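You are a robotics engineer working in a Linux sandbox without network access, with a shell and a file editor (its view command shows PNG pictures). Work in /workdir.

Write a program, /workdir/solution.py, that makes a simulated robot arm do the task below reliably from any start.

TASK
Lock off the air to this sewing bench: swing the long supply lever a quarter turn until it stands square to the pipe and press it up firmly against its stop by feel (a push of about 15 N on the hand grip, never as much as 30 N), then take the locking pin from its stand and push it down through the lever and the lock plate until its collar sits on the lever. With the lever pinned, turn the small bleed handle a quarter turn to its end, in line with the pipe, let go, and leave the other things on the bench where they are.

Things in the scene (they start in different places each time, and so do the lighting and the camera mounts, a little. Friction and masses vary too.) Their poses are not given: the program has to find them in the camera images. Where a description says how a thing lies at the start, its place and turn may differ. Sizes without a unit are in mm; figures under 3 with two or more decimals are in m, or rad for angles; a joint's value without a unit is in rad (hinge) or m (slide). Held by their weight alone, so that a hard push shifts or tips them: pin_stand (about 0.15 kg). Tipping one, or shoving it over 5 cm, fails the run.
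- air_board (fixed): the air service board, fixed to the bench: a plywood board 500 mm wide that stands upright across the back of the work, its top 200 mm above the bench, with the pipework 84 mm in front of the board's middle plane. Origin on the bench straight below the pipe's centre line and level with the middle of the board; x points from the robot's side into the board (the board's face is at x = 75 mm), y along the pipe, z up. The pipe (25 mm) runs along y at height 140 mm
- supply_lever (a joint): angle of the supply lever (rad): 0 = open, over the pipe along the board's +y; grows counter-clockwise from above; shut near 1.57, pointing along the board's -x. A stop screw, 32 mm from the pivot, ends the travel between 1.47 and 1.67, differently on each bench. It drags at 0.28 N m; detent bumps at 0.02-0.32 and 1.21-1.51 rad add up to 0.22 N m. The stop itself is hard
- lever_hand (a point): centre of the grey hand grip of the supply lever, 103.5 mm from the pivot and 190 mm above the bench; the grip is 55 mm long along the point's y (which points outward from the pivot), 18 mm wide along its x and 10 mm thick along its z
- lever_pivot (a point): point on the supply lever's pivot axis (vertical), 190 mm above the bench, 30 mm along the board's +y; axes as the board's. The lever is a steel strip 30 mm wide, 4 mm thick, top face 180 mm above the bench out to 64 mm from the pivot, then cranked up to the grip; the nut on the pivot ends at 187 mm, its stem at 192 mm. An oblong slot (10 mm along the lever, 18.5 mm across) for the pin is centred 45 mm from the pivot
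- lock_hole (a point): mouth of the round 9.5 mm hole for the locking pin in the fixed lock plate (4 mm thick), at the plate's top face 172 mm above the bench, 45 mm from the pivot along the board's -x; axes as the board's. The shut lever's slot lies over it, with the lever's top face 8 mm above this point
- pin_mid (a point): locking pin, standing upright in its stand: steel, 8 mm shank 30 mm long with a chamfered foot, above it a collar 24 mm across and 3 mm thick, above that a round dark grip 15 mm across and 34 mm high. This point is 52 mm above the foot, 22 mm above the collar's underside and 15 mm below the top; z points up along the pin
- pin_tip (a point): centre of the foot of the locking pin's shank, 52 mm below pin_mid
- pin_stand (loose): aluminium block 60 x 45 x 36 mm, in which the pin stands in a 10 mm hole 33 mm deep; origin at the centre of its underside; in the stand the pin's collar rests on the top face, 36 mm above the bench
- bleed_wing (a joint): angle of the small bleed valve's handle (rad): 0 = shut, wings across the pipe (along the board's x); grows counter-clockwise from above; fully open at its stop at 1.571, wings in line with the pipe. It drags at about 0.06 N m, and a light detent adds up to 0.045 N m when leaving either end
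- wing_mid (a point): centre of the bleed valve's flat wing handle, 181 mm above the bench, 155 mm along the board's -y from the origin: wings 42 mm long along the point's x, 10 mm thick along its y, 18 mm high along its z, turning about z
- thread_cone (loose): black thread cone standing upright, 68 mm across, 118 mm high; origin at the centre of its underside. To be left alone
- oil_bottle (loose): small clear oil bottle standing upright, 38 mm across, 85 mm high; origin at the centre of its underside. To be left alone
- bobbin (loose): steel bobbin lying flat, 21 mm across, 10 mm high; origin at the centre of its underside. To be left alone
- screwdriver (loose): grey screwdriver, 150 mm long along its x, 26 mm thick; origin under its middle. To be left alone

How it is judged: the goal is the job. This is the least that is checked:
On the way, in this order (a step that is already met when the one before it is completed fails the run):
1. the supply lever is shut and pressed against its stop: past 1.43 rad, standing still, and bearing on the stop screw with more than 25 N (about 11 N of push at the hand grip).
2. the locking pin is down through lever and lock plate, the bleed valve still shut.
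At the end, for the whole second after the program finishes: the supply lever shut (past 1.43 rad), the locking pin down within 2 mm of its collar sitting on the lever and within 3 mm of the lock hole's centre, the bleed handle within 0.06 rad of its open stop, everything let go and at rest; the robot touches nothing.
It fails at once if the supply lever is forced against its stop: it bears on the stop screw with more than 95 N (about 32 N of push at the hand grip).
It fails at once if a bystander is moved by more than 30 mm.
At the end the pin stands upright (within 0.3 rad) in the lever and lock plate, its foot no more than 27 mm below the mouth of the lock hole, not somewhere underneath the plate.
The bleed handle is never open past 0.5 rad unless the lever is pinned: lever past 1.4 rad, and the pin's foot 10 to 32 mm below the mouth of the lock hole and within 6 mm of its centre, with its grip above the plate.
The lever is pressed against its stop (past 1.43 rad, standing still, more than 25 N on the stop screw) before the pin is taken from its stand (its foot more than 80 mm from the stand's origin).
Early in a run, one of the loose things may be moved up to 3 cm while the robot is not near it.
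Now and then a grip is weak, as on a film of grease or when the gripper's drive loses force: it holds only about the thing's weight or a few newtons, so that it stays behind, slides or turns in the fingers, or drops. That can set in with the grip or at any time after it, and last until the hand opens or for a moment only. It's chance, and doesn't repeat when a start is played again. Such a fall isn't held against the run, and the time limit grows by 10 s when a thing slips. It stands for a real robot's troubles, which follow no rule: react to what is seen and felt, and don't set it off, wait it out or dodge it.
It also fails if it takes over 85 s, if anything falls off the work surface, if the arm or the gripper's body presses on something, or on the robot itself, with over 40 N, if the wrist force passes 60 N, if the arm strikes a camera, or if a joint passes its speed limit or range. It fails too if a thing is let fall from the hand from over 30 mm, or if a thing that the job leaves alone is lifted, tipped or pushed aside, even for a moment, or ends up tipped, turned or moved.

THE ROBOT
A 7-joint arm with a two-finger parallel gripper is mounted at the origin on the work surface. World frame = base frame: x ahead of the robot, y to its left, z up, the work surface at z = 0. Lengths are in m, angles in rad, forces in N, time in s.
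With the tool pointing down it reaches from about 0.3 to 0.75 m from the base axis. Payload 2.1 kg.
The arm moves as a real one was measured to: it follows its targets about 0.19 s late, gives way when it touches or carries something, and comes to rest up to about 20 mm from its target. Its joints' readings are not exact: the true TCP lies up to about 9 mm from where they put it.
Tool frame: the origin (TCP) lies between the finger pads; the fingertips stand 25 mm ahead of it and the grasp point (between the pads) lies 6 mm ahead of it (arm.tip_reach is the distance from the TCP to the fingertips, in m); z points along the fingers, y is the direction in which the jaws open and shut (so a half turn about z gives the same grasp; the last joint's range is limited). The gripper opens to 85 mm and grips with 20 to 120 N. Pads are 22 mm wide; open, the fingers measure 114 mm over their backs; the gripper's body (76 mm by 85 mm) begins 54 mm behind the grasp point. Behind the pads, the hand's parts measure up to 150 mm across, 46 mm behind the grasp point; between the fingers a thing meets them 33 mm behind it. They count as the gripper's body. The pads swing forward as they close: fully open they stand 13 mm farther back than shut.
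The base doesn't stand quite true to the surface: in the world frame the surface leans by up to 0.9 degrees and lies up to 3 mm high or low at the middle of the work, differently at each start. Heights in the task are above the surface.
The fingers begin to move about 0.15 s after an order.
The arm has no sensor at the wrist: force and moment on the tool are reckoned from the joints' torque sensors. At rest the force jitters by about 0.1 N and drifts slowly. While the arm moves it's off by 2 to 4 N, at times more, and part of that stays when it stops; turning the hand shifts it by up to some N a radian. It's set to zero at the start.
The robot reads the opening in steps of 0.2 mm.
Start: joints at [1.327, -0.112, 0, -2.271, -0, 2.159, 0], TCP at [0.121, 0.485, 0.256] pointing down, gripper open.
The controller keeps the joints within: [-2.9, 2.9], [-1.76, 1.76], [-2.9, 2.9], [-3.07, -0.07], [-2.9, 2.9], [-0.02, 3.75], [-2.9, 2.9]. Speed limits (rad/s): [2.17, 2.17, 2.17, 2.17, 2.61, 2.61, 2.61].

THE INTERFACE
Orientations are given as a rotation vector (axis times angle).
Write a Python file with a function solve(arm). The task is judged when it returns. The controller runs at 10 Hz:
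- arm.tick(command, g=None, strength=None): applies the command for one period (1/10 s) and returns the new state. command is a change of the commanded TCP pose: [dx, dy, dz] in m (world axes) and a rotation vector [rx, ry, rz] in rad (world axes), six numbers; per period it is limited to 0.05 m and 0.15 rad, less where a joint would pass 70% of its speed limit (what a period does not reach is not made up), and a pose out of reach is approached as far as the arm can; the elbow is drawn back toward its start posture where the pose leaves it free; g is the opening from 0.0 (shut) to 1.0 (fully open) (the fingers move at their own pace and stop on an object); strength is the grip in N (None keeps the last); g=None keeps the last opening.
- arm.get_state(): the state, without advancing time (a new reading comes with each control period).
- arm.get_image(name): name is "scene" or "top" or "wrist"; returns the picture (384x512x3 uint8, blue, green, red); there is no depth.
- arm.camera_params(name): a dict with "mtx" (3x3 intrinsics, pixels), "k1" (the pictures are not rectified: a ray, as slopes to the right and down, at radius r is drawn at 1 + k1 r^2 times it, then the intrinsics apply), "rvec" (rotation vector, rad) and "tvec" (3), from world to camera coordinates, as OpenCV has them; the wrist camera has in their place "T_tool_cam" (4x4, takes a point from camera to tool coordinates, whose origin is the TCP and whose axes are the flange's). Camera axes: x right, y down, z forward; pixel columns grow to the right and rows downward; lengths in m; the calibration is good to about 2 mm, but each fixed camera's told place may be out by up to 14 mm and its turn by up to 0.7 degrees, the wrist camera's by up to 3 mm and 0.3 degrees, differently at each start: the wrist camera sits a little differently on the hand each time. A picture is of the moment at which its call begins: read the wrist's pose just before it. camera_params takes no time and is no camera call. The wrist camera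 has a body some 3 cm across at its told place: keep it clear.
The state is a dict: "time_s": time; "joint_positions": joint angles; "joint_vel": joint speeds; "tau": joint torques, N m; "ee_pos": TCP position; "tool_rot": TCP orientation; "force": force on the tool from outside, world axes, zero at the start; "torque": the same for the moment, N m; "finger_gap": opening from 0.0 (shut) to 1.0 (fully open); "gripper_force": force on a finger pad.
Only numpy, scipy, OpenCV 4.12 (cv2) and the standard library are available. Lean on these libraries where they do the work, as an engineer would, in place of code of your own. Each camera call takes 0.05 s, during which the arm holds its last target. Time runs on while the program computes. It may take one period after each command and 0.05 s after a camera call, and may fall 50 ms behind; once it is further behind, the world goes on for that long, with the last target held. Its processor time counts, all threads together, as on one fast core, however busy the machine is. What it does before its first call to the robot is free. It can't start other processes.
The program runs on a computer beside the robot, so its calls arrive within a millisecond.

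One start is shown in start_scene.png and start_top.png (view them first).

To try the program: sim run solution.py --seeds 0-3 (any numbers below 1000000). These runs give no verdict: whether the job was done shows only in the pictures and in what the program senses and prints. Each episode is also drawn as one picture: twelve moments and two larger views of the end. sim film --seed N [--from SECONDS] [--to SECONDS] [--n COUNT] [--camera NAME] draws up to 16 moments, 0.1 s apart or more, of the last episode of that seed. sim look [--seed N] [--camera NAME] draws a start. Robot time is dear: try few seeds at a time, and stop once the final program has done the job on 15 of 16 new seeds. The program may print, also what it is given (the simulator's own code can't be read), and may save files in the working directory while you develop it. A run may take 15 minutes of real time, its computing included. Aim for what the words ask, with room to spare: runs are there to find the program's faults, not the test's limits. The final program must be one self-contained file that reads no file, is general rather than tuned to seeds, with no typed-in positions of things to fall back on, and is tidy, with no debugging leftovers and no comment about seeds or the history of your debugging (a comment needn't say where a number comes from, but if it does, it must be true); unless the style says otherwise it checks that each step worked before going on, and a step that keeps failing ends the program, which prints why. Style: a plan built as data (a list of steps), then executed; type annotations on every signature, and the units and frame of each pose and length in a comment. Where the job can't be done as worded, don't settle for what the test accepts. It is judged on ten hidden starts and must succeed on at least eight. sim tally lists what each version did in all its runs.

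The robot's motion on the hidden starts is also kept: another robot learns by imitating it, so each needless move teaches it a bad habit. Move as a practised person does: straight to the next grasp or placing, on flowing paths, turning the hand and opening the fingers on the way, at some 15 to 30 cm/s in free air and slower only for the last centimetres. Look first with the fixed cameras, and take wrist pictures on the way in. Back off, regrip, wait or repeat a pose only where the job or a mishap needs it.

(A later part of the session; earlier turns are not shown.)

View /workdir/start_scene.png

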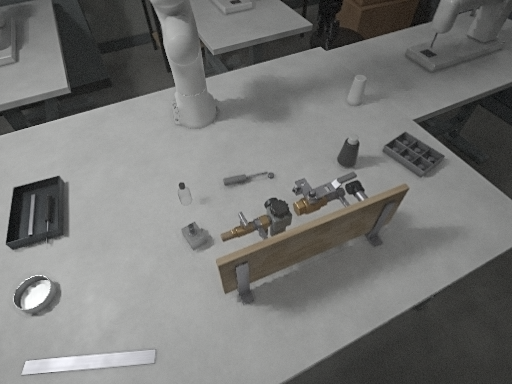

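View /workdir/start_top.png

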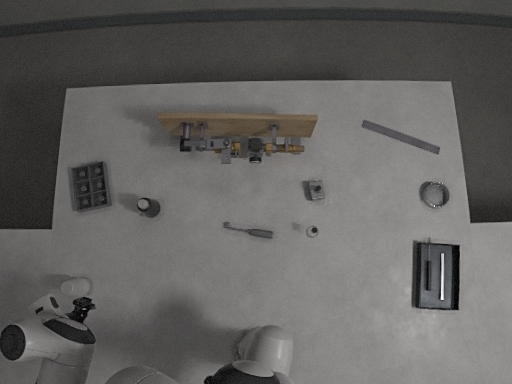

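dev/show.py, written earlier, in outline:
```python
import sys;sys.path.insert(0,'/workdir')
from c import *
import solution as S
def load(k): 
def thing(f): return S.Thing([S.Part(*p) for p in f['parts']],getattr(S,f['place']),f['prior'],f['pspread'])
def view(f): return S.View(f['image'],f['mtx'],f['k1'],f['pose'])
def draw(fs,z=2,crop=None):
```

```bash
cd /workdir/dev; cat > t16.py <<'E'
from show import *
for k in('2134','4201'):
    d=load(k);B=[f for f in d['fits'] if f['place']=='place_board' and f['t']<6][-1]['state'];st=[f for f in d['fits'] if f['place']=='place_stand' and f['t']<13.7 and f['share']>.6][-1]['state'];b=S.place_board(B)[0]
    print(B,S.apply(np.linalg.inv(b),st[:3]))
    for lean in(0,.15,.3,.45):
        print([round(1e3*S.clearance(b,s,S.raised(s,.14),S.HAND_POINTS)) for s in [np.r_[st[:3]+[0,0,.062],B[5]+t,-lean,0] for t in(0,.4,-.4,.8,-.8,1.2,-1.2)]])
E
python3 t16.py; python3 show.py 4201 t 9.5 17 | awk 'NR%2'; python3 show.py 3525 ft 11 29 | cut -c1-140;  python3 show.py 3525 i 19.5 26
```

View /workdir/pics/film_11_29.png

```text
[ 0.532  -0.0251  0.1836 -0.0171 -0.0116  0.0489  0.057  -0.    ] [-0.0599 -0.1491  0.0025]
[0, 0, 0, 0, 0, 0, 0]
[0, 0, 0, 0, 0, 0, 0]
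[2, 0, 0, 0, 0, 0, 0]
[3, 3, 0, 0, 0, 0, 0]
[ 0.5479 -0.1069  0.1873 -0.0272 -0.0148 -0.0897  0.0085 -0.    ] [-0.0707 -0.0676  0.0013]
[0, 0, 0, 0, 0, 0, 0]
[0, 0, 0, 0, 0, 0, 0]
[0, 0, 0, 0, 0, 0, 0]
[0, 0, 0, 0, 0, 0, 0]
9.50 take_p [447.4 -78.  207.2] [0.078 0.002 0.009] [-0.2  0.8 10.5  6.3] [-0.2 -7.3 -0.6] -0.63 g44.9 0 p0.0
9.70 take_p [448.4 -77.2 217.7] [0.08  0.003 0.008] [ 0.7 -6.  19.4 -7.2] [ 0.5 -6.9 -0.5] -0.64 g44.9 0 p0.0
9.95 take_p [452.3 -88.6 239.9] [ 0.06  -0.006  0.007] [  9.  -38.   -3.8 -62.6] [ 0.3 -5.1  0.9] -0.59 g44.9 0 p0.0
10.20 take_p [ 459.  -133.2  239.2] [-0.016 -0.014  0.006] [ 13.7 -35.3 -20.1 -58.2] [ 0.6 -6.8  0.5] -0.67 g44.9 0 p0.0
10.45 take_p [ 467.8 -173.9  216.3] [-0.078 -0.011  0.002] [  7.4  -3.8 -33.2 -11.6] [ 0.2 -9.6  1.7] -0.80 g44.9 0 p0.0
10.70 take_p [ 473.4 -179.7  175.9] [-0.09  -0.009 -0.   ] [  1.7   2.  -38.3  -0.1] [-0.5 -7.6  0.9] -0.66 g44.9 0 p0.0
10.95 take_p [ 472.9 -176.9  130.5] [-0.086 -0.004 -0.002] [  0.5   0.1 -26.   -3.3] [-0.2 -8.6  0.5] -0.79 g44.9 0 p0.0
11.20 take_p [ 470.6 -176.4   98.6] [-0.087 -0.001 -0.003] [  1.8   0.6 -18.   -2.9] [ 0.1 -8.8 -0.3] -0.78 g44.9 0 p0.0
11.45 take_p [ 470.  -175.2   78.1] [-0.086  0.    -0.004] [ 2.6  0.5 -6.7 -4. ] [ 0.1 -8.1  1. ] -0.73 g44.9 0 p0.0
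11.70 take_p [ 469.7 -174.9   70.4] [-0.085  0.004 -0.004] [ 3.5  1.1  0.7 -4.5] [-0.2 -8.8 -0.3] -0.76 g44.9 0 p0.0
11.95 take_p [ 472.  -175.    71.8] [-0.086  0.001 -0.005] [ 1.7  1.6 -0.5 -3.4] [-1.8 -8.2 -0.2] -0.71 g44.9 0 p0.0
12.20 take_p [ 472.1 -174.6   71.7] [-0.087  0.001 -0.004] [ 1.8  1.6 -0.3 -2.5] [-2.9 -7.7  0.2] -0.68 g44.9 0 p0.0
12.45 take_p [ 472.  -174.1   71.2] [-0.091  0.001 -0.002] [1.9 1.5 0.  1.3] [-2.4 -8.6  0.6] -0.74 g44.9 0 p0.0
12.70 take_p [ 472.  -173.2   70.7] [-0.093  0.003 -0.   ] [2.1 0.6 0.6 3. ] [-2.3 -8.8  0.2] -0.79 g44.9 0 p0.0
12.95 take_p [ 471.6 -172.9   70.6] [-0.094  0.007  0.002] [2.6 0.2 0.7 4.8] [-1.3 -8.4  1.1] -0.75 g44.9 0 p0.0
13.20 take_p [ 471.5 -172.7   70. ] [-0.097  0.009  0.004] [ 2.7 -0.1  1.3  7.2] [-2.4 -8.6  0.9] -0.75 g44.9 0 p0.0
13.45 take_p [ 471.5 -172.5   69.9] [-0.098  0.009  0.007] [ 2.6 -0.3  1.3  8.1] [-1.5 -8.6  0.3] -0.74 g44.9 0 p0.0
13.70 take_p [ 471.3 -172.6   70. ] [-0.094  0.011  0.006] [ 2.7 -0.1  1.3  4.8] [-3.1 -8.3  0.3] -0.70 g44.9 0 p0.0
13.95 take_p [ 471.3 -172.7   69.9] [-0.095  0.011  0.007] [0.3 0.1 2.8 0.8] [-0.5 -8.1 -0.2] -0.74 g42.1 0 p0.0
14.20 take_p [ 471.  -173.    72.2] [-0.092  0.015  0.006] [ 2.3  0.2 18.6  0.3] [-2.5 -8.2 -1.8] -0.73 g44.9 0 p0.0
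14.45 take_p [ 470.8 -172.6   88. ] [-0.089  0.018  0.005] [ 3.4 -0.2 12.9 -0.9] [-4.4 -8.6 -1.3] -0.75 g44.9 0 p0.0
14.70 take_p [ 471.6 -173.3  100. ] [-0.091  0.012  0.007] [2.7 0.5 1.4 1.5] [-3.9 -7.7  0.5] -0.67 g44.9 0 p0.0
14.95 take_p [ 471.9 -173.5  100.5] [-0.093  0.011  0.007] [ 1.8 -0.  -1.3  3.7] [-3.8 -7.7  1.2] -0.67 g44.9 0 p0.0
15.20 take_p [ 471.7 -174.3   98.9] [-0.096  0.004  0.006] [  1.7   0.4 -17.2   5.8] [-0.6 -8.2  1.4] -0.74 g44.9 0 p0.0
15.45 take_p [ 471.2 -173.9   81.5] [-0.094 -0.004  0.002] [ 1.8  0.1 -9.1  4.7] [ 0.5 -7.5 -0.5] -0.68 g44.9 0 p0.0
15.70 take_p [ 470.2 -172.8   69.8] [-0.093  0.003  0.003] [ 2.9 -0.6  2.   2.9] [ 0.  -8.9  0.6] -0.80 g44.9 0 p0.0
15.95 take_p [ 472.1 -173.6   71.2] [-0.093 -0.     0.002] [1.3 0.2 0.6 2.9] [-2.6 -8.6 -0.3] -0.75 g44.9 0 p0.0
16.15 take_p [ 472.1 -173.7   71.2] [-0.093 -0.     0.002] [1.6 0.3 0.7 3.2] [-1.4 -9.1 -0.5] -0.81 g24.3 0 p0.0
16.35 take_p [ 472.2 -173.7   71.7] [-0.093 -0.     0.002] [1.5 0.3 0.1 3.3] [-2.9 -7.7  0.3] -0.69 g13.5 49 p0.0
16.55 carry_ [ 472.2 -173.7   71.7] [-0.093 -0.     0.003] [1.5 0.3 4.9 3.3] [-1.6 -7.9 -0.1] -0.70 g13.5 49 p0.0
16.75 carry_ [ 471.8 -173.5   74.2] [-0.089  0.004  0.002] [ 1.8  0.1 15.1 -0.4] [-1.1 -9.  -0.7] -0.79 g13.5 49 p0.0
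17.00 carry_ [ 471.3 -173.    90.3] [-0.089  0.012  0.004] [ 2.4 -0.4 41.3 -1.1] [-1.9 -6.9 -1.4] -0.61 g13.5 49 p0.0
11.05 stand [ 379.2 -294.9    5.1 2845.9    0.4   -0.1] 0.74 197 [0.35 0.16 0.7 ]
11.30 stand [ 379.5 -294.     4.6 2848.7    0.5   -0.1] 0.74 194 [0.32 0.14 0.55]
11.55 stand [ 379.8 -293.7    4.4 2850.1    0.5   -0.1] 0.78 188 [0.31 0.12 0.49]
11.80 stand [ 379.7 -293.6    4.2 2851.9    0.6   -0.1] 0.78 191 [0.3  0.13 0.47]
12.05 stand [ 379.7 -293.6    4.1 2853.4    0.6   -0.2] 0.83 190 [0.29 0.12 0.46]
12.30 stand [ 379.9 -293.7    4.  2854.8    0.6   -0.2] 0.78 192 [0.29 0.13 0.45]
12.55 stand [ 379.9 -293.7    3.8 2856.5    0.6   -0.2] 0.78 192 [0.28 0.13 0.45]
13.80 stand [ 331.5 -287.     2.7 1127.1    0.6   -0.3] 0.17 251 [0.53 0.29 1.68]
14.05 stand [ 336.  -291.3    2.9 1182.4    0.5   -0.7] 0.20 253 [0.47 0.26 1.98]
14.30 stand [ 381.1 -294.2    2.9  872.5    0.4   -0. ] 0.61 196 [0.59 0.2  1.15]
14.30 stand [ 336.6 -289.8    1.6 2754.5    0.6   -0.3] 0.26 215 [0.53 0.31 2.21]
14.55 stand [ 380.9 -294.7    2.7 2855.     0.4   -0.6] 0.76 204 [0.42 0.18 0.88]
14.55 stand [ 373.4 -294.2    1.4 2516.2    0.7   -0.5] 0.46 204 [0.66 0.25 1.39]
14.80 stand [ 380.9 -294.7    2.9 2857.1    0.4   -0.6] 0.80 203 [0.32 0.15 0.61]
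15.05 stand [ 380.9 -294.4    3.  2858.2    0.3   -0.6] 0.75 203 [0.3  0.14 0.54]
15.30 stand [ 381.3 -293.8    3.  2857.7    0.3   -0.6] 0.80 193 [0.29 0.13 0.47]
15.55 stand [ 381.2 -293.5    3.2 2858.     0.3   -0.6] 0.77 190 [0.28 0.12 0.44]
15.80 stand [ 381.  -293.5    3.3 2857.1    0.3   -0.6] 0.79 194 [0.26 0.12 0.44]
16.95 held_pin [-0.2  0.2 11.5  4.5  0.2] 0.74 73 [0.45 0.24 0.8 ]
17.30 held_pin [-0.2  0.4 11.3  8.9  1.1] 0.72 72 [0.31 0.17 0.53]
17.65 held_pin [-0.1  0.4 11.2 12.6  0.3] 0.79 73 [0.22 0.13 0.39]
18.00 held_pin [-0.2  0.4 11.3 12.5  0.2] 0.77 72 [0.18 0.12 0.33]
18.35 held_pin [-0.2  0.4 11.4 11.8  0.5] 0.85 72 [0.16 0.11 0.31]
18.70 held_pin [-0.2  0.4 11.3 11.9  0.6] 0.88 72 [0.15 0.11 0.29]
18.95 held_pin [-0.2  0.4 11.3 13.3  1.3] 0.79 72 [0.15 0.11 0.29]
18.95 board [ 626.9   28.2  182.5  -14.6  -12.3   23.  1595.5    0. ] 0.92 173 [0.41 0.41 0.8 ]
19.20 held_pin [-0.2  0.4 11.3 14.2  1.5] 0.73 72 [0.15 0.11 0.28]
19.20 board [ 627.5   28.1  182.8  -15.6  -15.9   22.4 1597.5    0. ] 0.82 264 [0.26 0.23 0.6 ]
19.45 held_pin [-0.3  0.4 11.3 13.7  1.7] 0.74 72 [0.14 0.11 0.28]
19.45 board [ 627.6   28.1  182.9  -15.7  -17.9   22.4 1596.4    0. ] 0.82 310 [0.2  0.18 0.46]
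19.70 held_pin [-0.3  0.5 11.3 13.3  1.5] 0.76 72 [0.14 0.11 0.28]
19.70 board [ 627.3   28.5  182.9  -15.3  -19.1   22.9 1595.7    0. ] 0.83 311 [0.17 0.16 0.37]
19.95 held_pin [-0.3  0.5 11.3 13.9  1.9] 0.79 72 [0.14 0.11 0.28]
19.95 board [ 627.2   28.8  183.   -14.9  -19.9   23.4 1595.5    0. ] 0.82 312 [0.15 0.15 0.31]
20.20 held_pin [-0.3  0.4 11.3 14.1  1.9] 0.79 72 [0.14 0.11 0.28]
20.20 board [ 627.1   28.9  183.1  -14.7  -20.5   23.7 1595.5    0. ] 0.84 307 [0.15 0.14 0.27]
20.45 held_pin [-0.3  0.5 11.3 14.2  1.7] 0.76 72 [0.14 0.11 0.28]
20.45 board [ 627.2   28.9  183.1  -14.6  -20.8   23.9 1595.6   -0. ] 0.85 314 [0.14 0.13 0.26]
20.70 held_pin [-0.4  0.5 11.3 14.2  1.8] 0.74 72 [0.14 0.11 0.27]
20.70 board [ 627.2   28.9  183.1  -14.6  -21.2   24.1 1595.6   -0. ] 0.85 315 [0.13 0.13 0.25]
20.95 held_pin [-0.3  0.5 11.2 14.7  2.1] 0.81 72 [0.14 0.11 0.27]
20.95 board [ 627.1   29.   183.1  -14.6  -21.7   24.2 1595.6   -0. ] 0.85 321 [0.14 0.12 0.25]
21.20 held_pin [-0.4  0.5 11.2 14.8  2.1] 0.80 72 [0.14 0.11 0.27]
21.20 board [ 627.1   29.   183.1  -14.6  -22.1   24.3 1595.6   -0. ] 0.82 321 [0.14 0.12 0.25]
21.45 held_pin [-0.4  0.5 11.2 14.6  2.2] 0.90 72 [0.14 0.1  0.27]
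21.45 board [ 627.1   28.9  183.1  -14.5  -22.4   24.4 1595.6    0. ] 0.82 318 [0.13 0.12 0.25]
21.70 held_pin [-0.4  0.5 11.2 15.   2.3] 0.84 72 [0.14 0.1  0.27]
21.70 board [ 627.1   29.   183.1  -14.6  -22.6   24.6 1595.6    0. ] 0.81 318 [0.14 0.12 0.25]
21.95 held_pin [-0.4  0.5 11.2 15.   2.3] 0.80 72 [0.14 0.1  0.27]
21.95 board [ 627.1   28.9  183.1  -14.6  -22.9   24.6 1595.7    0. ] 0.83 315 [0.13 0.12 0.25]
22.20 held_pin [-0.4  0.5 11.2 14.5  2.2] 0.69 72 [0.14 0.11 0.28]
22.20 board [ 627.1   28.9  183.1  -14.6  -23.3   24.6 1595.5    0. ] 0.81 320 [0.13 0.12 0.25]
22.45 held_pin [-0.4  0.5 11.2 14.5  2.1] 0.72 72 [0.14 0.1  0.27]
22.45 board [ 627.1   28.9  183.1  -14.5  -23.5   24.6 1595.5    0. ] 0.82 314 [0.13 0.12 0.24]
22.70 held_pin [-0.4  0.5 11.2 14.1  2.2] 0.78 72 [0.14 0.1  0.27]
22.70 board [ 627.1   28.9  183.2  -14.5  -23.6   24.7 1595.5    0. ] 0.80 318 [0.13 0.12 0.25]
23.95 held_pin [-0.4  0.5 11.1 14.1  2. ] 0.76 72 [0.14 0.1  0.27]
23.95 board [ 626.9   29.3  183.2  -14.3  -23.8   24.9 1595.2    0. ] 0.80 311 [0.15 0.13 0.28]
24.20 held_pin [-0.5  0.5 11.2 13.   1.9] 0.79 72 [0.14 0.1  0.27]
24.20 board [ 626.9   29.3  183.3  -14.1  -24.    25.2 1595.4    0. ] 0.85 312 [0.13 0.12 0.25]
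24.45 held_pin [-0.4  0.5 11.1 13.5  2.2] 0.81 72 [0.13 0.1  0.27]
24.45 board [ 626.9   29.   183.2  -14.3  -24.3   25.3 1595.4    0. ] 0.84 325 [0.13 0.13 0.26]
24.70 held_pin [-0.4  0.5 11.1 13.4  2.5] 0.74 72 [0.14 0.1  0.27]
24.70 board [ 627.    29.   183.2  -14.3  -24.6   25.3 1595.3    0. ] 0.85 327 [0.13 0.12 0.25]
24.95 held_pin [-0.4  0.5 11.1 13.2  2.7] 0.83 72 [0.14 0.1  0.27]
24.95 board [ 627.    29.   183.2  -14.3  -24.8   25.3 1595.2    0. ] 0.84 326 [0.13 0.12 0.24]
25.20 held_pin [-0.5  0.5 11.2 13.2  2.8] 0.84 72 [0.14 0.11 0.27]
25.20 board [ 627.    29.   183.2  -14.4  -25.    25.3 1595.     0. ] 0.81 328 [0.13 0.12 0.24]
25.45 held_pin [-0.5  0.5 11.1 13.4  2.9] 0.83 72 [0.14 0.1  0.27]
25.45 board [ 627.    28.9  183.2  -14.3  -25.2   25.3 1595.     0. ] 0.82 323 [0.13 0.12 0.24]
25.70 held_pin [-0.5  0.5 11.1 13.6  2.8] 0.80 72 [0.14 0.1  0.27]
25.70 board [ 627.    29.   183.2  -14.3  -25.3   25.3 1594.9    0. ] 0.82 329 [0.13 0.12 0.25]
25.95 held_pin [-0.5  0.5 11.1 13.8  2.9] 0.78 72 [0.14 0.1  0.27]
25.95 board [ 627.    28.9  183.2  -14.2  -25.4   25.3 1594.9    0. ] 0.83 321 [0.13 0.12 0.24]
28.40 stand [581.9  58.2 150.4   0.    0.    0. ] 0.71 111 [0.47 0.17 0.8 ]
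11.05 take_p [ 375.7 -293.   106.2] [ 0.027 -0.006  0.002] [  2.9  -3.5 -20.9   0.4] [-0.4 -2.1 -0.5] -0.11 g44.9 0 p0.0
11.20 take_p [ 374.9 -293.9   88.7] [0.027 0.001 0.001] [  3.9  -1.9 -15.1   0.3] [ 0.6 -2.6 -1.8] -0.10 g44.9 0 p0.0
11.30 take_p [ 374.9 -294.3   81.1] [0.026 0.002 0.   ] [  4.   -1.1 -11.2   0.6] [ 0.3 -3.5 -1.8] -0.12 g44.9 0 p0.0
11.45 take_p [ 375.6 -293.5   72.1] [ 0.028  0.003 -0.   ] [ 3.7 -1.1 -5.2 -0.5] [-0.1 -1.5 -1.6] -0.06 g44.9 0 p0.0
11.55 take_p [ 375.9 -293.2   68.6] [ 0.028  0.005 -0.   ] [ 3.5 -1.1 -1.8 -1.3] [ 0.4 -2.9 -0.7] -0.11 g44.9 0 p0.0
11.70 take_p [ 376.4 -293.9   67. ] [0.028 0.006 0.002] [ 3.2  0.  -0.5 -0.5] [-0.5 -2.7 -1.6] -0.11 g44.9 0 p0.0
11.80 take_p [ 377.  -294.6   67.3] [0.027 0.005 0.002] [ 2.7  0.8 -0.8  0.4] [-0.3 -2.8 -1.3] -0.11 g44.9 0 p0.0
11.95 take_p [ 377.4 -294.6   67.3] [0.026 0.003 0.003] [ 2.4  0.9 -1.   1.1] [ 0.5 -2.1 -1.6] -0.07 g44.9 0 p0.0
12.05 take_p [ 377.6 -294.3   67.2] [0.025 0.003 0.004] [ 2.2  0.6 -1.   2.5] [-0.4 -2.4 -1.3] -0.10 g44.9 0 p0.0
12.20 take_p [ 377.9 -293.5   66.8] [0.022 0.002 0.006] [ 1.8 -0.1 -0.7  5.1] [ 0.1 -2.1 -1.5] -0.07 g44.9 0 p0.0
12.30 take_p [ 377.9 -293.1   66.5] [0.022 0.002 0.007] [ 1.8 -0.5 -0.4  5.1] [ 0.1 -2.6 -1.4] -0.11 g44.9 0 p0.0
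12.45 take_p [ 378.3 -293.3   66.3] [0.021 0.001 0.009] [ 1.5 -0.4 -0.2  6. ] [-0.1 -2.7 -1. ] -0.10 g44.9 0 p0.0
12.55 take_p [ 378.6 -293.6   66.2] [0.021 0.    0.009] [ 1.2 -0.1 -0.2  6.5] [-0.6 -2.  -1.4] -0.06 g44.9 0 p0.0
12.70 take_p [ 378.8 -293.5   65.7] [0.022 0.003 0.007] [ 1.1 -0.2  0.3  4.6] [-0.8 -2.9 -1.6] -0.12 g44.9 0 p0.0
12.80 take_p [ 379.1 -292.9   65.5] [0.024 0.003 0.008] [ 0.8 -0.8  0.4  3.1] [-1.  -2.4 -0.9] -0.10 g39.1 0 p0.0
12.90 take_p [ 379.2 -292.6   65.4] [0.024 0.002 0.009] [ 0.7 -1.1  0.6  3.5] [-0.7 -1.9 -1.2] -0.07 g24.3 0 p0.0
13.00 take_p [ 379.2 -293.2   65.6] [0.024 0.001 0.009] [ 0.7 -0.5  0.3  3.5] [-0.3 -2.8 -1. ] -0.11 g13.5 49 p0.0
13.10 take_p [ 378.9 -293.7   65.7] [0.026 0.002 0.009] [ 1.1 -0.   0.3  1.6] [-0.3 -1.9 -1.5] -0.08 g13.5 49 p0.0
13.20 carry_ [ 378.8 -293.7   65.6] [0.026 0.002 0.009] [ 1.1 -0.   1.9  1.1] [-0.5 -2.5  0.9] -0.10 g13.5 49 p0.0
13.30 carry_ [ 378.8 -293.8   65.7] [0.027 0.002 0.008] [ 1.1  0.1  5.  -0.2] [-0.6 -2.1 -2.1] -0.09 g14.5 12 p0.0
13.40  [ 379.3 -294.    66.7] [0.027 0.002 0.006] [-0.5  0.2 -1.   0. ] [ 0.2 -2.3 -1.9] -0.09 g14.5 11 p0.0
13.50  [ 379.6 -294.    67.2] [ 0.027 -0.     0.007] [-0.8  0.2 -1.4  0.7] [-0.1 -1.8 -1.4] -0.07 g20.4 0 p0.0
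13.60  [ 379.1 -294.5   67. ] [ 0.024 -0.001  0.008] [-0.3  0.7 -1.3  3.1] [ 0.6 -2.4 -2.1] -0.09 g35.2 0 p0.0
13.70  [ 378.7 -295.    67. ] [ 0.022 -0.001  0.009] [ 0.1  1.2 -1.2  4.8] [ 0.8 -2.  -1. ] -0.08 g41.9 0 p0.0
13.80 take_p [ 378.7 -294.9   66.9] [ 0.022 -0.002  0.01 ] [0.2 1.1 1.6 5.2] [ 0.1 -2.  -0.7] -0.08 g42.1 0 p0.0
13.95 take_p [ 379.  -294.8   67.3] [ 0.025 -0.002  0.009] [ 0.3  1.  11.5  1.8] [ 0.3 -1.7 -1.2] -0.06 g44.9 0 p0.0
14.05 take_p [ 378.9 -294.5   69.6] [0.027 0.001 0.008] [ 0.7  0.8 16.7 -0. ] [-0.8 -1.9 -1.9] -0.08 g44.9 0 p0.0
14.20 take_p [ 379.7 -294.    79.5] [0.027 0.001 0.007] [ 0.2  0.3 15.4  0.3] [ 1.  -2.2 -1.5] -0.09 g44.9 0 p0.0
14.30 take_p [ 380.4 -293.9   87.2] [ 0.027 -0.001  0.005] [-0.4  0.3  8.3  0.4] [ 0.2 -2.2 -1.5] -0.08 g44.9 0 p0.0
14.45 take_p [ 381.3 -294.2   96.4] [ 0.026 -0.005  0.003] [-1.4  0.5 -0.6  0.7] [-0.4 -2.2 -1.5] -0.09 g44.9 0 p0.0
14.55 take_p [ 381.5 -294.5   98.2] [ 0.026 -0.007  0.003] [-1.5  0.8 -2.4  1.5] [-1.  -1.8 -1.1] -0.07 g44.9 0 p0.0
14.70 take_p [ 379.2 -293.3   96.5] [ 0.024 -0.004  0.006] [ 1.1 -0.7 -1.1  2.9] [-0.4 -1.4 -1.1] -0.05 g44.9 0 p0.0
14.80 take_p [ 378.  -292.5   95.4] [ 0.024 -0.003  0.008] [ 2.5 -1.8 -3.   3.2] [-0.3 -3.  -1.7] -0.13 g44.9 0 p0.0
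14.95 take_p [ 378.3 -292.8   94.2] [ 0.024 -0.004  0.007] [  2.6  -1.9 -12.6   3.5] [-0.1 -2.3 -1. ] -0.10 g44.9 0 p0.0
15.05 take_p [ 378.9 -293.4   91.3] [ 0.024 -0.006  0.004] [  2.   -1.3 -17.1   3.4] [-0.9 -3.3 -0.3] -0.13 g44.9 0 p0.0
15.20 take_p [ 379.2 -293.6   81.1] [ 0.025 -0.005  0.002] [  1.7  -1.  -15.3   2. ] [-0.3 -2.8  0.6] -0.12 g44.9 0 p0.0
15.30 take_p [ 378.9 -293.4   73.5] [ 0.027 -0.003  0.002] [ 2.  -1.2 -8.3  0.2] [-0.  -2.4 -1.5] -0.10 g44.9 0 p0.0
15.45 take_p [ 378.  -293.1   64.8] [0.028 0.001 0.003] [ 3.1 -1.1  0.2 -1.1] [ 0.5 -3.3 -1.8] -0.13 g44.9 0 p0.0
15.55 take_p [ 377.9 -293.5   63.1] [0.027 0.003 0.004] [ 3.2 -0.5  1.9 -0.4] [ 0.2 -2.6 -2. ] -0.11 g44.9 0 p0.0
15.70 take_p [ 379.9 -295.3   64.5] [0.027 0.    0.002] [ 1.4  1.6  0.5 -0. ] [ 1.7 -2.6 -1.3] -0.09 g44.9 0 p0.0
15.80 take_p [ 380.9 -295.6   65.2] [ 0.028 -0.001  0.001] [ 0.3  2.  -0.  -0.7] [ 1.5 -3.2  0. ] -0.11 g44.9 0 p0.0
15.95 take_p [ 381.7 -294.5   65.2] [ 0.029 -0.002  0.001] [-0.6  1.   0.1 -1.8] [ 0.5 -2.9 -0.1] -0.11 g44.9 0 p0.0
16.05 take_p [ 381.8 -294.1   65.1] [ 0.028 -0.002  0.001] [-0.8  0.6  0.2 -1.2] [ 0.4 -3.2 -1.2] -0.12 g44.9 0 p0.0
16.15 take_p [ 381.6 -294.1   64.9] [ 0.028 -0.002  0.002] [-0.6  0.6  0.3 -0.9] [-0.1 -3.2 -1.3] -0.12 g39.1 0 p0.0
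16.25 take_p [ 381.4 -294.3   64.9] [ 0.027 -0.002  0.002] [-0.4  0.8  0.4  0.1] [-0.2 -2.9 -0.5] -0.12 g24.3 0 p0.0
16.35 take_p [ 381.3 -294.6   65.1] [ 0.026 -0.002  0.002] [-0.3  1.1  0.2  0.9] [-0.3 -2.9 -0.6] -0.12 g13.5 49 p0.0
16.45 take_p [ 381.3 -294.5   65.1] [ 0.026 -0.003  0.003] [-0.3  1.1  0.2  1.1] [-0.4 -3.  -0.6] -0.11 g13.5 49 p0.0
16.55 carry_ [ 381.3 -294.5   65.1] [ 0.026 -0.003  0.003] [-0.3  1.   1.7  1.2] [-0.5 -3.  -0.8] -0.13 g13.5 49 p0.0
16.65 carry_ [ 381.4 -294.5   65.2] [ 0.027 -0.003  0.003] [-0.4  1.1  4.8  0.5] [-0.8 -2.9 -1.4] -0.13 g13.5 49 p0.0
16.75 carry_ [ 381.4 -294.4   66.1] [ 0.027 -0.002  0.002] [-0.4  0.9  9.2 -0.3] [-1.1 -3.3 -2.2] -0.14 g13.5 49 p0.0
16.85 carry_ [ 381.3 -294.    68.9] [ 0.027 -0.001  0.003] [-0.3  0.5 13.9 -0.1] [-0.4 -2.5 -3.4] -0.09 g13.5 49 p0.0
16.95 carry_ [ 381.2 -293.5   73.9] [0.027 0.001 0.004] [-0.2  0.  21.4  0.1] [-0.1 -2.1 -2.5] -0.08 g13.5 49 p0.0
17.10 carry_ [ 380.9 -293.3   86.6] [0.027 0.001 0.005] [ 0.1 -0.1 38.4  0.1] [ 0.3 -2.7 -2.1] -0.10 g13.5 49 p0.0
17.20 carry_ [ 379.9 -292.6   99.2] [0.027 0.004 0.009] [ 1.1 -0.9 49.7 -0.2] [ 0.2 -1.5 -3.3] -0.06 g13.5 49 p0.0
17.30 carry_ [ 380.7 -292.4  119.8] [0.028 0.007 0.013] [ 0.3 -1.1 53.7 -1. ] [-0.9 -2.  -3.2] -0.08 g13.5 49 p0.0
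17.45 carry_ [ 384.8 -294.1  159.2] [0.028 0.001 0.013] [ 3.3 13.2 39.2 -1.1] [ 1.2 -3.8 -1.8] -0.12 g13.5 49 p0.0
17.55 carry_ [ 386.7 -290.3  181.1] [ 0.027 -0.003  0.013] [ 9.3 23.3 28.4  0.4] [ 0.  -3.7 -1.1] -0.09 g13.5 49 p0.0
17.65 carry_ [ 390.5 -279.1  199.1] [ 0.026 -0.005  0.013] [16.4 31.6 17.   1.3] [-0.8 -3.9 -1.4] -0.12 g13.5 49 p0.0
17.80 carry_ [ 402.1 -254.   216.6] [ 0.028 -0.007  0.007] [23.7 39.9  6.2 -0.5] [ 0.1 -2.8  0.2] -0.12 g13.5 49 p0.0
17.90 carry_ [ 412.2 -234.8  221.9] [ 0.025 -0.007  0.003] [26.2 43.1  5.4  1.7] [-0.7 -4.9 -1.1] -0.15 g13.5 49 p0.0
18.00 carry_ [ 425.3 -210.8  225.3] [ 0.024 -0.005  0.001] [25.6 41.4  6.5  2.8] [-0.6 -2.9 -1.8] -0.11 g13.5 49 p0.0
18.15 carry_ [ 445.1 -175.6  232.3] [ 0.027 -0.004 -0.002] [24.6 39.7  6.2 -0.1] [ 1.5 -2.1 -1.9] -0.12 g13.5 49 p0.0
18.25 carry_ [ 455.5 -155.5  237.6] [ 0.025 -0.005 -0.003] [26.7 42.   5.5  1.6] [-0.7 -3.6 -2.3] -0.13 g13.5 49 p0.0
18.35 carry_ [ 467.3 -132.5  243.4] [ 0.024 -0.004 -0.004] [27.4 41.3  4.1  2.7] [ 0.1 -2.8 -1. ] -0.11 g13.5 49 p0.0
18.50 carry_ [485.9 -98.3 249.1] [ 0.026 -0.002 -0.003] [27.5 40.7  5.2  0.9] [ 1.3 -3.5 -1.4] -0.14 g13.5 49 p0.0
18.60 carry_ [497.2 -78.3 251.9] [ 0.024 -0.    -0.   ] [28.8 43.   6.9  2.7] [ 0.1 -2.9 -1.9] -0.09 g13.5 49 p0.0
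18.70 carry_ [510.  -54.4 256.1] [0.025 0.002 0.003] [28.5 41.4  7.1  2.5] [-0.8 -2.6 -1.1] -0.10 g13.5 49 p0.0
18.85 carry_ [528.5 -18.3 263.1] [0.029 0.004 0.003] [29.  38.7  6.9 -2.1] [ 0.1 -1.7 -1.9] -0.09 g13.5 49 p0.0
18.95 carry_ [539.2   2.  267.3] [0.029 0.005 0.002] [28.6 36.5  6.4 -2.2] [ 0.3 -3.6 -2.8] -0.12 g13.5 49 p0.0
19.10 carry_ [556.4  33.4 274.2] [0.03  0.005 0.001] [21.9 22.3  2.  -4.9] [ 0.4 -1.6 -1. ] -0.11 g13.5 49 p0.0
19.20 carry_ [565.1  48.2 276.4] [0.03  0.006 0.001] [14.5  8.9 -2.2 -5.8] [ 0.2 -1.7 -1.3] -0.09 g13.5 49 p0.0
19.35 carry_ [575.4  60.1 275.2] [0.029 0.002 0.003] [ 5.5 -2.5 -8.6 -5.9] [ 0.4 -1.7 -0.6] -0.12 g13.5 49 p0.0
19.45 carry_ [576.3  60.5 270.6] [0.03  0.008 0.003] [  4.8  -3.  -10.5  -7.8] [ 0.1 -1.5 -1.4] -0.06 g13.5 49 p0.0
19.60 carry_ [578.5  57.5 262.6] [0.026 0.013 0.005] [  3.1  -0.1 -10.7  -3.4] [-0.8 -3.  -2.1] -0.12 g13.5 49 p0.0
19.70 insert [579.9  56.1 257.2] [0.023 0.013 0.006] [ 1.9  1.1 -7.8 -1. ] [ 0.3 -1.6 -0.3] -0.05 g13.5 49 p0.0
19.85 insert [580.3  56.7 249.4] [0.022 0.015 0.005] [ 1.7  0.7 -1.7  0.3] [ 0.7 -2.4 -1.2] -0.08 g13.5 49 p0.0
19.95 insert [580.4  57.6 246.9] [0.022 0.017 0.005] [ 1.7 -0.2  0.2  0.3] [ 0.4 -0.8 -1.1] -0.04 g13.5 49 p0.0
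20.10 insert [580.3  58.  246.2] [0.023 0.018 0.003] [ 1.8 -0.2  0.7 -0. ] [-0.2 -2.  -0.9] -0.07 g13.5 49 p0.0
20.20 insert [580.3  57.7 246.1] [0.023 0.018 0.002] [1.8 0.1 0.9 0.4] [-0.5 -2.5 -0.5] -0.09 g13.5 49 p0.0
20.35 insert [580.5  57.3 246.1] [0.022 0.018 0.001] [1.6 0.7 0.9 1.2] [-1.6 -2.  -1.2] -0.08 g13.5 49 p0.0
20.45 insert [580.8  57.3 246.4] [ 0.022  0.017 -0.   ] [1.3 0.7 0.6 1.2] [-0.9 -1.9 -2. ] -0.08 g13.5 49 p0.0
20.60 insert [581.2  57.4 246.7] [ 0.023  0.016 -0.002] [0.8 0.7 0.3 1.1] [ 0.  -2.4 -1.9] -0.09 g13.5 49 p0.0
20.70 insert [581.5  57.5 246.9] [ 0.023  0.015 -0.002] [0.6 0.7 0.2 0.9] [-0.4 -2.3 -1.3] -0.10 g13.5 49 p0.0
20.85 insert [582.   57.4 246.8] [ 0.023  0.015 -0.004] [0.  1.  0.2 1.3] [-0.2 -2.7 -1.8] -0.12 g13.5 49 p0.0
20.95 insert [582.   57.2 246.7] [ 0.022  0.015 -0.004] [-0.1  1.2  0.4  1.6] [ 0.3 -2.3 -1.6] -0.10 g13.5 49 p0.0
21.10 insert [582.   57.2 246.5] [ 0.021  0.015 -0.005] [-0.1  1.3  0.5  3.4] [-0.  -2.4 -1.7] -0.10 g13.5 49 p0.0
21.20 insert [582.   57.2 246.5] [ 0.019  0.015 -0.006] [-0.1  1.4  0.5  4.8] [ 0.2 -2.3 -1.4] -0.09 g13.5 49 p0.0
21.35 insert [582.   57.  246.4] [ 0.019  0.016 -0.007] [-0.1  1.6  0.6  5.1] [ 0.1 -2.7 -0.9] -0.09 g13.5 49 p0.0
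21.45 insert [582.   56.9 246.3] [ 0.018  0.016 -0.008] [-0.1  1.8  0.6  5.8] [ 0.4 -2.9 -1. ] -0.11 g13.5 49 p0.0
21.60 insert [582.   57.2 246.2] [ 0.014  0.016 -0.004] [-0.1  1.6  0.7 10.2] [-0.2 -2.9 -1.2] -0.12 g13.5 49 p0.0
21.70 insert [582.   57.  246.2] [ 0.012  0.016 -0.003] [-0.1  1.7  0.8 11.9] [ 0.2 -2.9 -1.1] -0.10 g13.5 49 p0.0
21.85 insert [581.6  57.4 246.6] [ 0.015  0.018 -0.004] [0.3 1.3 0.3 9.7] [ 0.8 -1.8 -0.6] -0.05 g13.5 49 p0.0
21.95 insert [581.7  57.8 247.3] [ 0.019  0.019 -0.005] [ 0.2  0.8 -0.4  5.6] [ 0.4 -2.8 -0.6] -0.10 g13.5 49 p0.0
22.10 insert [581.8  57.3 247.2] [ 0.018  0.019 -0.006] [ 0.2  1.2 -0.3  6.2] [-0.2 -2.3 -2. ] -0.09 g13.5 49 p0.0
22.20 insert [581.8  56.9 247.2] [ 0.018  0.019 -0.006] [ 0.2  1.6 -0.3  6.8] [ 0.1 -2.6 -1.2] -0.10 g13.5 49 p0.0
22.35 insert [581.9  56.5 247.1] [ 0.017  0.019 -0.007] [ 0.2  2.  -0.2  7.4] [ 0.3 -2.3 -0.9] -0.07 g13.5 49 p0.0
22.45 insert [581.9  56.4 247.1] [ 0.017  0.019 -0.008] [ 0.2  2.2 -0.2  7.6] [-0.  -1.9 -1. ] -0.07 g13.5 49 p0.0
22.60 insert [581.8  56.6 247. ] [ 0.014  0.019 -0.005] [ 0.2  2.1 -0.2 10.4] [-0.  -2.4 -1.1] -0.10 g13.5 49 p0.0
22.70 insert [581.8  56.4 247. ] [ 0.013  0.019 -0.005] [ 0.2  2.2 -0.2 11.1] [-0.1 -2.4 -1.1] -0.08 g13.5 49 p0.0
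22.85 insert [581.7  57.3 246.9] [ 0.015  0.019 -0.006] [ 0.4  1.2 -1.   9.5] [ 0.5 -1.9 -1.8] -0.06 g13.5 49 p0.0
22.95 insert [582.1  58.1 246.8] [ 0.016  0.018 -0.006] [ 0.1  0.4 -1.9  8.2] [ 1.3 -2.1 -0.7] -0.08 g13.5 49 p0.0
23.05 insert [583.   58.1 245.6] [ 0.018  0.014 -0.006] [-0.8  0.4 -2.4  7. ] [ 1.3 -2.5 -1. ] -0.08 g13.5 49 p0.0
23.15 insert [583.   57.5 243.3] [ 0.018  0.013 -0.006] [-0.8  1.  -2.   6.3] [ 0.3 -1.6 -1.4] -0.03 g13.5 49 p0.0
23.25 insert [582.7  56.9 240.9] [ 0.018  0.014 -0.007] [-0.5  1.6 -1.8  7.2] [ 0.8 -1.9 -1.3] -0.06 g13.5 49 p0.0
23.35 insert [582.4  56.7 238.7] [ 0.017  0.013 -0.007] [-0.3  1.8 -1.8  7.4] [ 0.6 -3.2 -1.1] -0.12 g13.5 49 p0.0
23.45 insert [582.3  56.7 236.6] [ 0.017  0.013 -0.007] [-0.2  1.7 -1.9  7.3] [ 0.4 -2.3 -1.8] -0.08 g13.5 49 p0.0
23.55 insert [582.2  56.7 234.5] [ 0.017  0.013 -0.008] [-0.1  1.7 -2.   7.2] [-0.1 -2.6 -1.5] -0.10 g13.5 49 p0.0
23.65 insert [582.4  56.7 233.9] [ 0.017  0.013 -0.008] [-0.2  1.7 -3.6  7.4] [-0.6 -2.3  2.2] -0.08 g13.5 49 p0.0
23.75 insert [582.4  56.7 233.9] [ 0.017  0.013 -0.007] [-0.2  1.7 -5.8  8.1] [-1.1 -2.   2.7] -0.08 g13.5 49 p0.0
23.85 insert [582.4  56.8 233.8] [ 0.017  0.012 -0.008] [-0.2  1.6 -7.9  8. ] [-1.7 -2.5  4.1] -0.09 g13.5 49 p0.0
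23.95 insert [582.4  56.8 233.7] [ 0.017  0.012 -0.008] [-0.2  0.4  2.8  1.6] [-1.8 -2.1  5. ] -0.09 g13.5 49 p0.0
24.10 insert [582.8  56.5 234.9] [ 0.016  0.01  -0.008] [-0.9  1.5  6.5  5.3] [-0.1 -1.7 -1.9] -0.08 g13.5 49 p0.0
24.20 insert [582.8  56.7 236.4] [ 0.016  0.011 -0.008] [-0.7  2.   8.2  7.7] [-1.2 -2.1 -1.7] -0.07 g13.5 49 p0.0
24.35 insert [582.9  57.2 241.6] [ 0.016  0.011 -0.008] [-0.5  2.   5.2  8.9] [-0.3 -1.9 -1.4] -0.07 g13.5 49 p0.0
24.45 insert [583.4  58.  244.9] [ 0.015  0.009 -0.006] [-0.6  1.2  1.9 10.3] [ 0.7 -3.3 -2.2] -0.12 g13.5 49 p0.0
24.60 insert [584.3  57.9 246.9] [ 0.017  0.008 -0.005] [-1.3  1.2 -0.1  8. ] [ 0.7 -2.7 -0.9] -0.09 g13.5 49 p0.0
24.70 insert [584.3  57.8 246.9] [ 0.022  0.008 -0.005] [-1.3  1.1 -0.1  3.7] [ 0.1 -2.7 -1.6] -0.09 g13.5 49 p0.0
24.85 insert [584.1  58.3 246.8] [ 0.022  0.008 -0.005] [-1.2  0.4  0.   2.9] [-0.2 -2.4 -2.3] -0.10 g13.5 49 p0.0
24.95 insert [584.1  58.  246.6] [ 0.022  0.008 -0.006] [-1.2  0.6  0.2  3.2] [ 0.1 -2.1 -2.1] -0.08 g13.5 49 p0.0
25.10 insert [583.9  57.1 246.5] [ 0.021  0.009 -0.006] [-1.   1.5  0.3  4.6] [-0.3 -1.4 -1.4] -0.05 g13.5 49 p0.0
25.20 insert [583.7  57.  246.6] [ 0.02   0.009 -0.006] [-0.8  1.6  0.2  4.8] [-0.3 -1.5 -1.5] -0.07 g13.5 49 p0.0
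25.35 insert [583.4  57.7 246.9] [ 0.022  0.008 -0.007] [-0.4  0.9 -0.1  3.4] [-0.  -2.5 -1.6] -0.10 g13.5 49 p0.0
25.45 insert [583.4  58.1 247.1] [ 0.023  0.008 -0.007] [-0.4  0.6 -0.3  2.8] [ 0.1 -2.2 -1.5] -0.08 g13.5 49 p0.0
25.60 insert [583.2  57.4 246.9] [ 0.021  0.008 -0.007] [-0.2  1.2 -0.1  3.8] [ 0.2 -2.7 -2.4] -0.10 g13.5 49 p0.0
25.70 insert [582.9  57.  246.5] [ 0.02   0.009 -0.007] [0.1 1.6 0.3 5.4] [ 0.2 -3.3 -1.3] -0.12 g13.5 49 p0.0
25.85 insert [582.8  57.2 246.4] [ 0.02   0.01  -0.006] [0.2 1.5 0.4 5.5] [ 0.8 -3.3 -0.8] -0.12 g13.5 49 p0.0
25.95 insert [582.7  58.  246.4] [ 0.021  0.01  -0.006] [0.3 0.6 0.4 4. ] [ 1.  -2.  -1.8] -0.08 g13.5 49 p0.0
26.10 insert [582.7  58.7 246.4] [ 0.022  0.01  -0.007] [ 0.4 -0.  -0.4  3.1] [ 0.2 -2.  -2.2] -0.09 g13.5 49 p0.0
26.20 insert [582.7  58.  246.4] [ 0.021  0.01  -0.007] [ 0.3  0.6 -1.5  4.2] [ 0.1 -2.2 -2. ] -0.08 g13.5 49 p0.0
26.30 insert [582.7  57.2 245.8] [ 0.02   0.01  -0.007] [ 0.4  1.4 -2.6  5.6] [-0.3 -2.2 -2. ] -0.10 g13.5 49 p0.0
26.40 insert [582.6  57.  244.4] [ 0.019  0.011 -0.007] [ 0.5  1.6 -3.1  5.9] [ 0.4 -2.8 -1.1] -0.11 g13.5 49 p0.0
26.50 insert [582.6  57.4 242.2] [ 0.02   0.01  -0.007] [ 0.6  1.2 -3.1  5.2] [ 0.2 -1.7 -1.8] -0.06 g13.5 49 p0.0
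26.60 insert [582.5  57.7 239.8] [ 0.021  0.01  -0.007] [ 0.7  0.8 -2.8  4.5] [ 0.4 -2.5 -0.7] -0.08 g13.5 49 p0.0
26.70 insert [582.6  57.8 237.4] [ 0.02   0.01  -0.007] [ 0.8  0.7 -2.6  4.9] [-0.2 -3.  -1.5] -0.12 g13.5 49 p0.0
26.80 insert [582.6  57.4 235.1] [ 0.02   0.01  -0.007] [ 0.8  1.1 -2.6  5.7] [-0.1 -3.5 -1.3] -0.14 g13.5 49 p0.0
26.90 insert [582.7  57.4 233.8] [ 0.02   0.01  -0.007] [ 0.7  1.1 -3.5  5.8] [-0.4 -2.8 -0.1] -0.11 g13.5 49 p0.0
27.00 insert [582.4  58.1 232.4] [ 0.021  0.01  -0.007] [ 1.1  0.3 -4.2  4.4] [ 0.5 -2.3 -1.2] -0.07 g13.5 49 p0.0
27.10 insert [582.4  58.6 229.6] [ 0.022  0.009 -0.007] [ 1.1 -0.2 -3.7  3.6] [ 0.1 -2.5 -1.3] -0.10 g13.5 49 p0.0
27.20 insert [582.5  58.3 226.6] [ 0.021  0.009 -0.007] [ 1.   0.  -3.3  4.1] [-0.3 -2.7 -1.7] -0.10 g13.5 49 p0.0
27.30 insert [582.4  57.8 224. ] [ 0.021  0.013 -0.007] [ 1.2  0.4 -3.8  4.8] [-1.1 -2.6 -1.8] -0.13 g13.5 49 p0.0
27.40 insert [582.5  57.9 221.9] [ 0.021  0.014 -0.007] [ 1.3  0.3 -5.3  4.7] [-0.3 -2.1 -1.4] -0.11 g13.5 49 p0.0
27.50 insert [582.4  57.9 219.4] [ 0.021  0.014 -0.007] [ 1.5  0.3 -6.4  4.7] [-1.  -1.8 -1.1] -0.10 g13.5 49 p0.0
27.60 insert [582.3  57.9 216.3] [ 0.021  0.014 -0.007] [ 1.8  0.2 -6.7  4.7] [-0.1 -2.2 -1.8] -0.13 g13.5 49 p0.0
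27.70 insert [582.4  58.  214.3] [ 0.021  0.015 -0.007] [ 1.8  0.1 -7.7  4.5] [-1.3 -2.9  2.5] -0.13 g13.5 49 p0.0
27.80 insert [582.5  58.1 214.4] [ 0.021  0.014 -0.007] [  1.9  -0.  -10.3   4.4] [-2.1 -2.9  3. ] -0.13 g13.5 49 p0.0
27.90 insert [582.5  58.1 214.3] [ 0.021  0.014 -0.007] [  2.   -0.1 -12.1   4.4] [-2.9 -3.2  5.8] -0.15 g13.5 49 p0.0
28.00 insert [582.5  58.1 214.2] [ 0.021  0.014 -0.007] [-0.  -0.   0.1 -0.1] [-3.3 -3.5  7.3] -0.14 g13.5 49 p0.0
28.10 insert [582.5  58.1 214.4] [ 0.021  0.014 -0.007] [-0.  -0.  -0.1 -0.1] [-1.  -3.6 -1.8] -0.14 g19.3 0 p0.0
28.20 insert [582.6  57.6 214.4] [ 0.02   0.014 -0.008] [-0.1  0.5 -0.1  0.7] [ 0.  -3.6 -0.7] -0.13 g34.1 0 p0.0
28.30 insert [582.6  57.1 214.4] [ 0.019  0.014 -0.008] [-0.1  1.  -0.1  1.5] [ 0.7 -3.3 -0.9] -0.12 g39.9 0 p0.0
28.40 confir [582.6  56.9 214.4] [ 0.019  0.014 -0.008] [-0.2  1.2  3.3  1.8] [ 0.8 -3.1 -1.2] -0.10 g39.9 0 p0.0
28.55 confir [583.3  57.7 215.7] [ 0.02   0.011 -0.008] [-0.9  0.4 12.2  0.5] [ 0.6 -2.7 -1.7] -0.10 g39.9 0 p0.0
28.65 confir [583.9  58.1 219.4] [ 0.021  0.011 -0.008] [-1.4 -0.1 17.2 -0.1] [ 0.3 -2.7 -1.9] -0.11 g39.9 0 p0.0
28.75 open_b [584.2  57.5 227. ] [ 0.02   0.012 -0.009] [-0.1 -5.7 17.2  1.2] [ 1.1 -1.6 -2.6] -0.07 g39.9 0 p0.0
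28.85 open_b [584.9  54.9 236.8] [ 0.018  0.011 -0.009] [  2.4 -15.6  12.2   3.7] [-0.1 -2.8 -1.4] -0.14 g39.9 0 p0.0
28.95 open_b [586.4  48.  246.1] [ 0.019  0.009 -0.01 ] [  5.8 -27.5   6.7   2.9] [-0.1 -1.7 -0.6] -0.10 g39.9 0 p0.0
```

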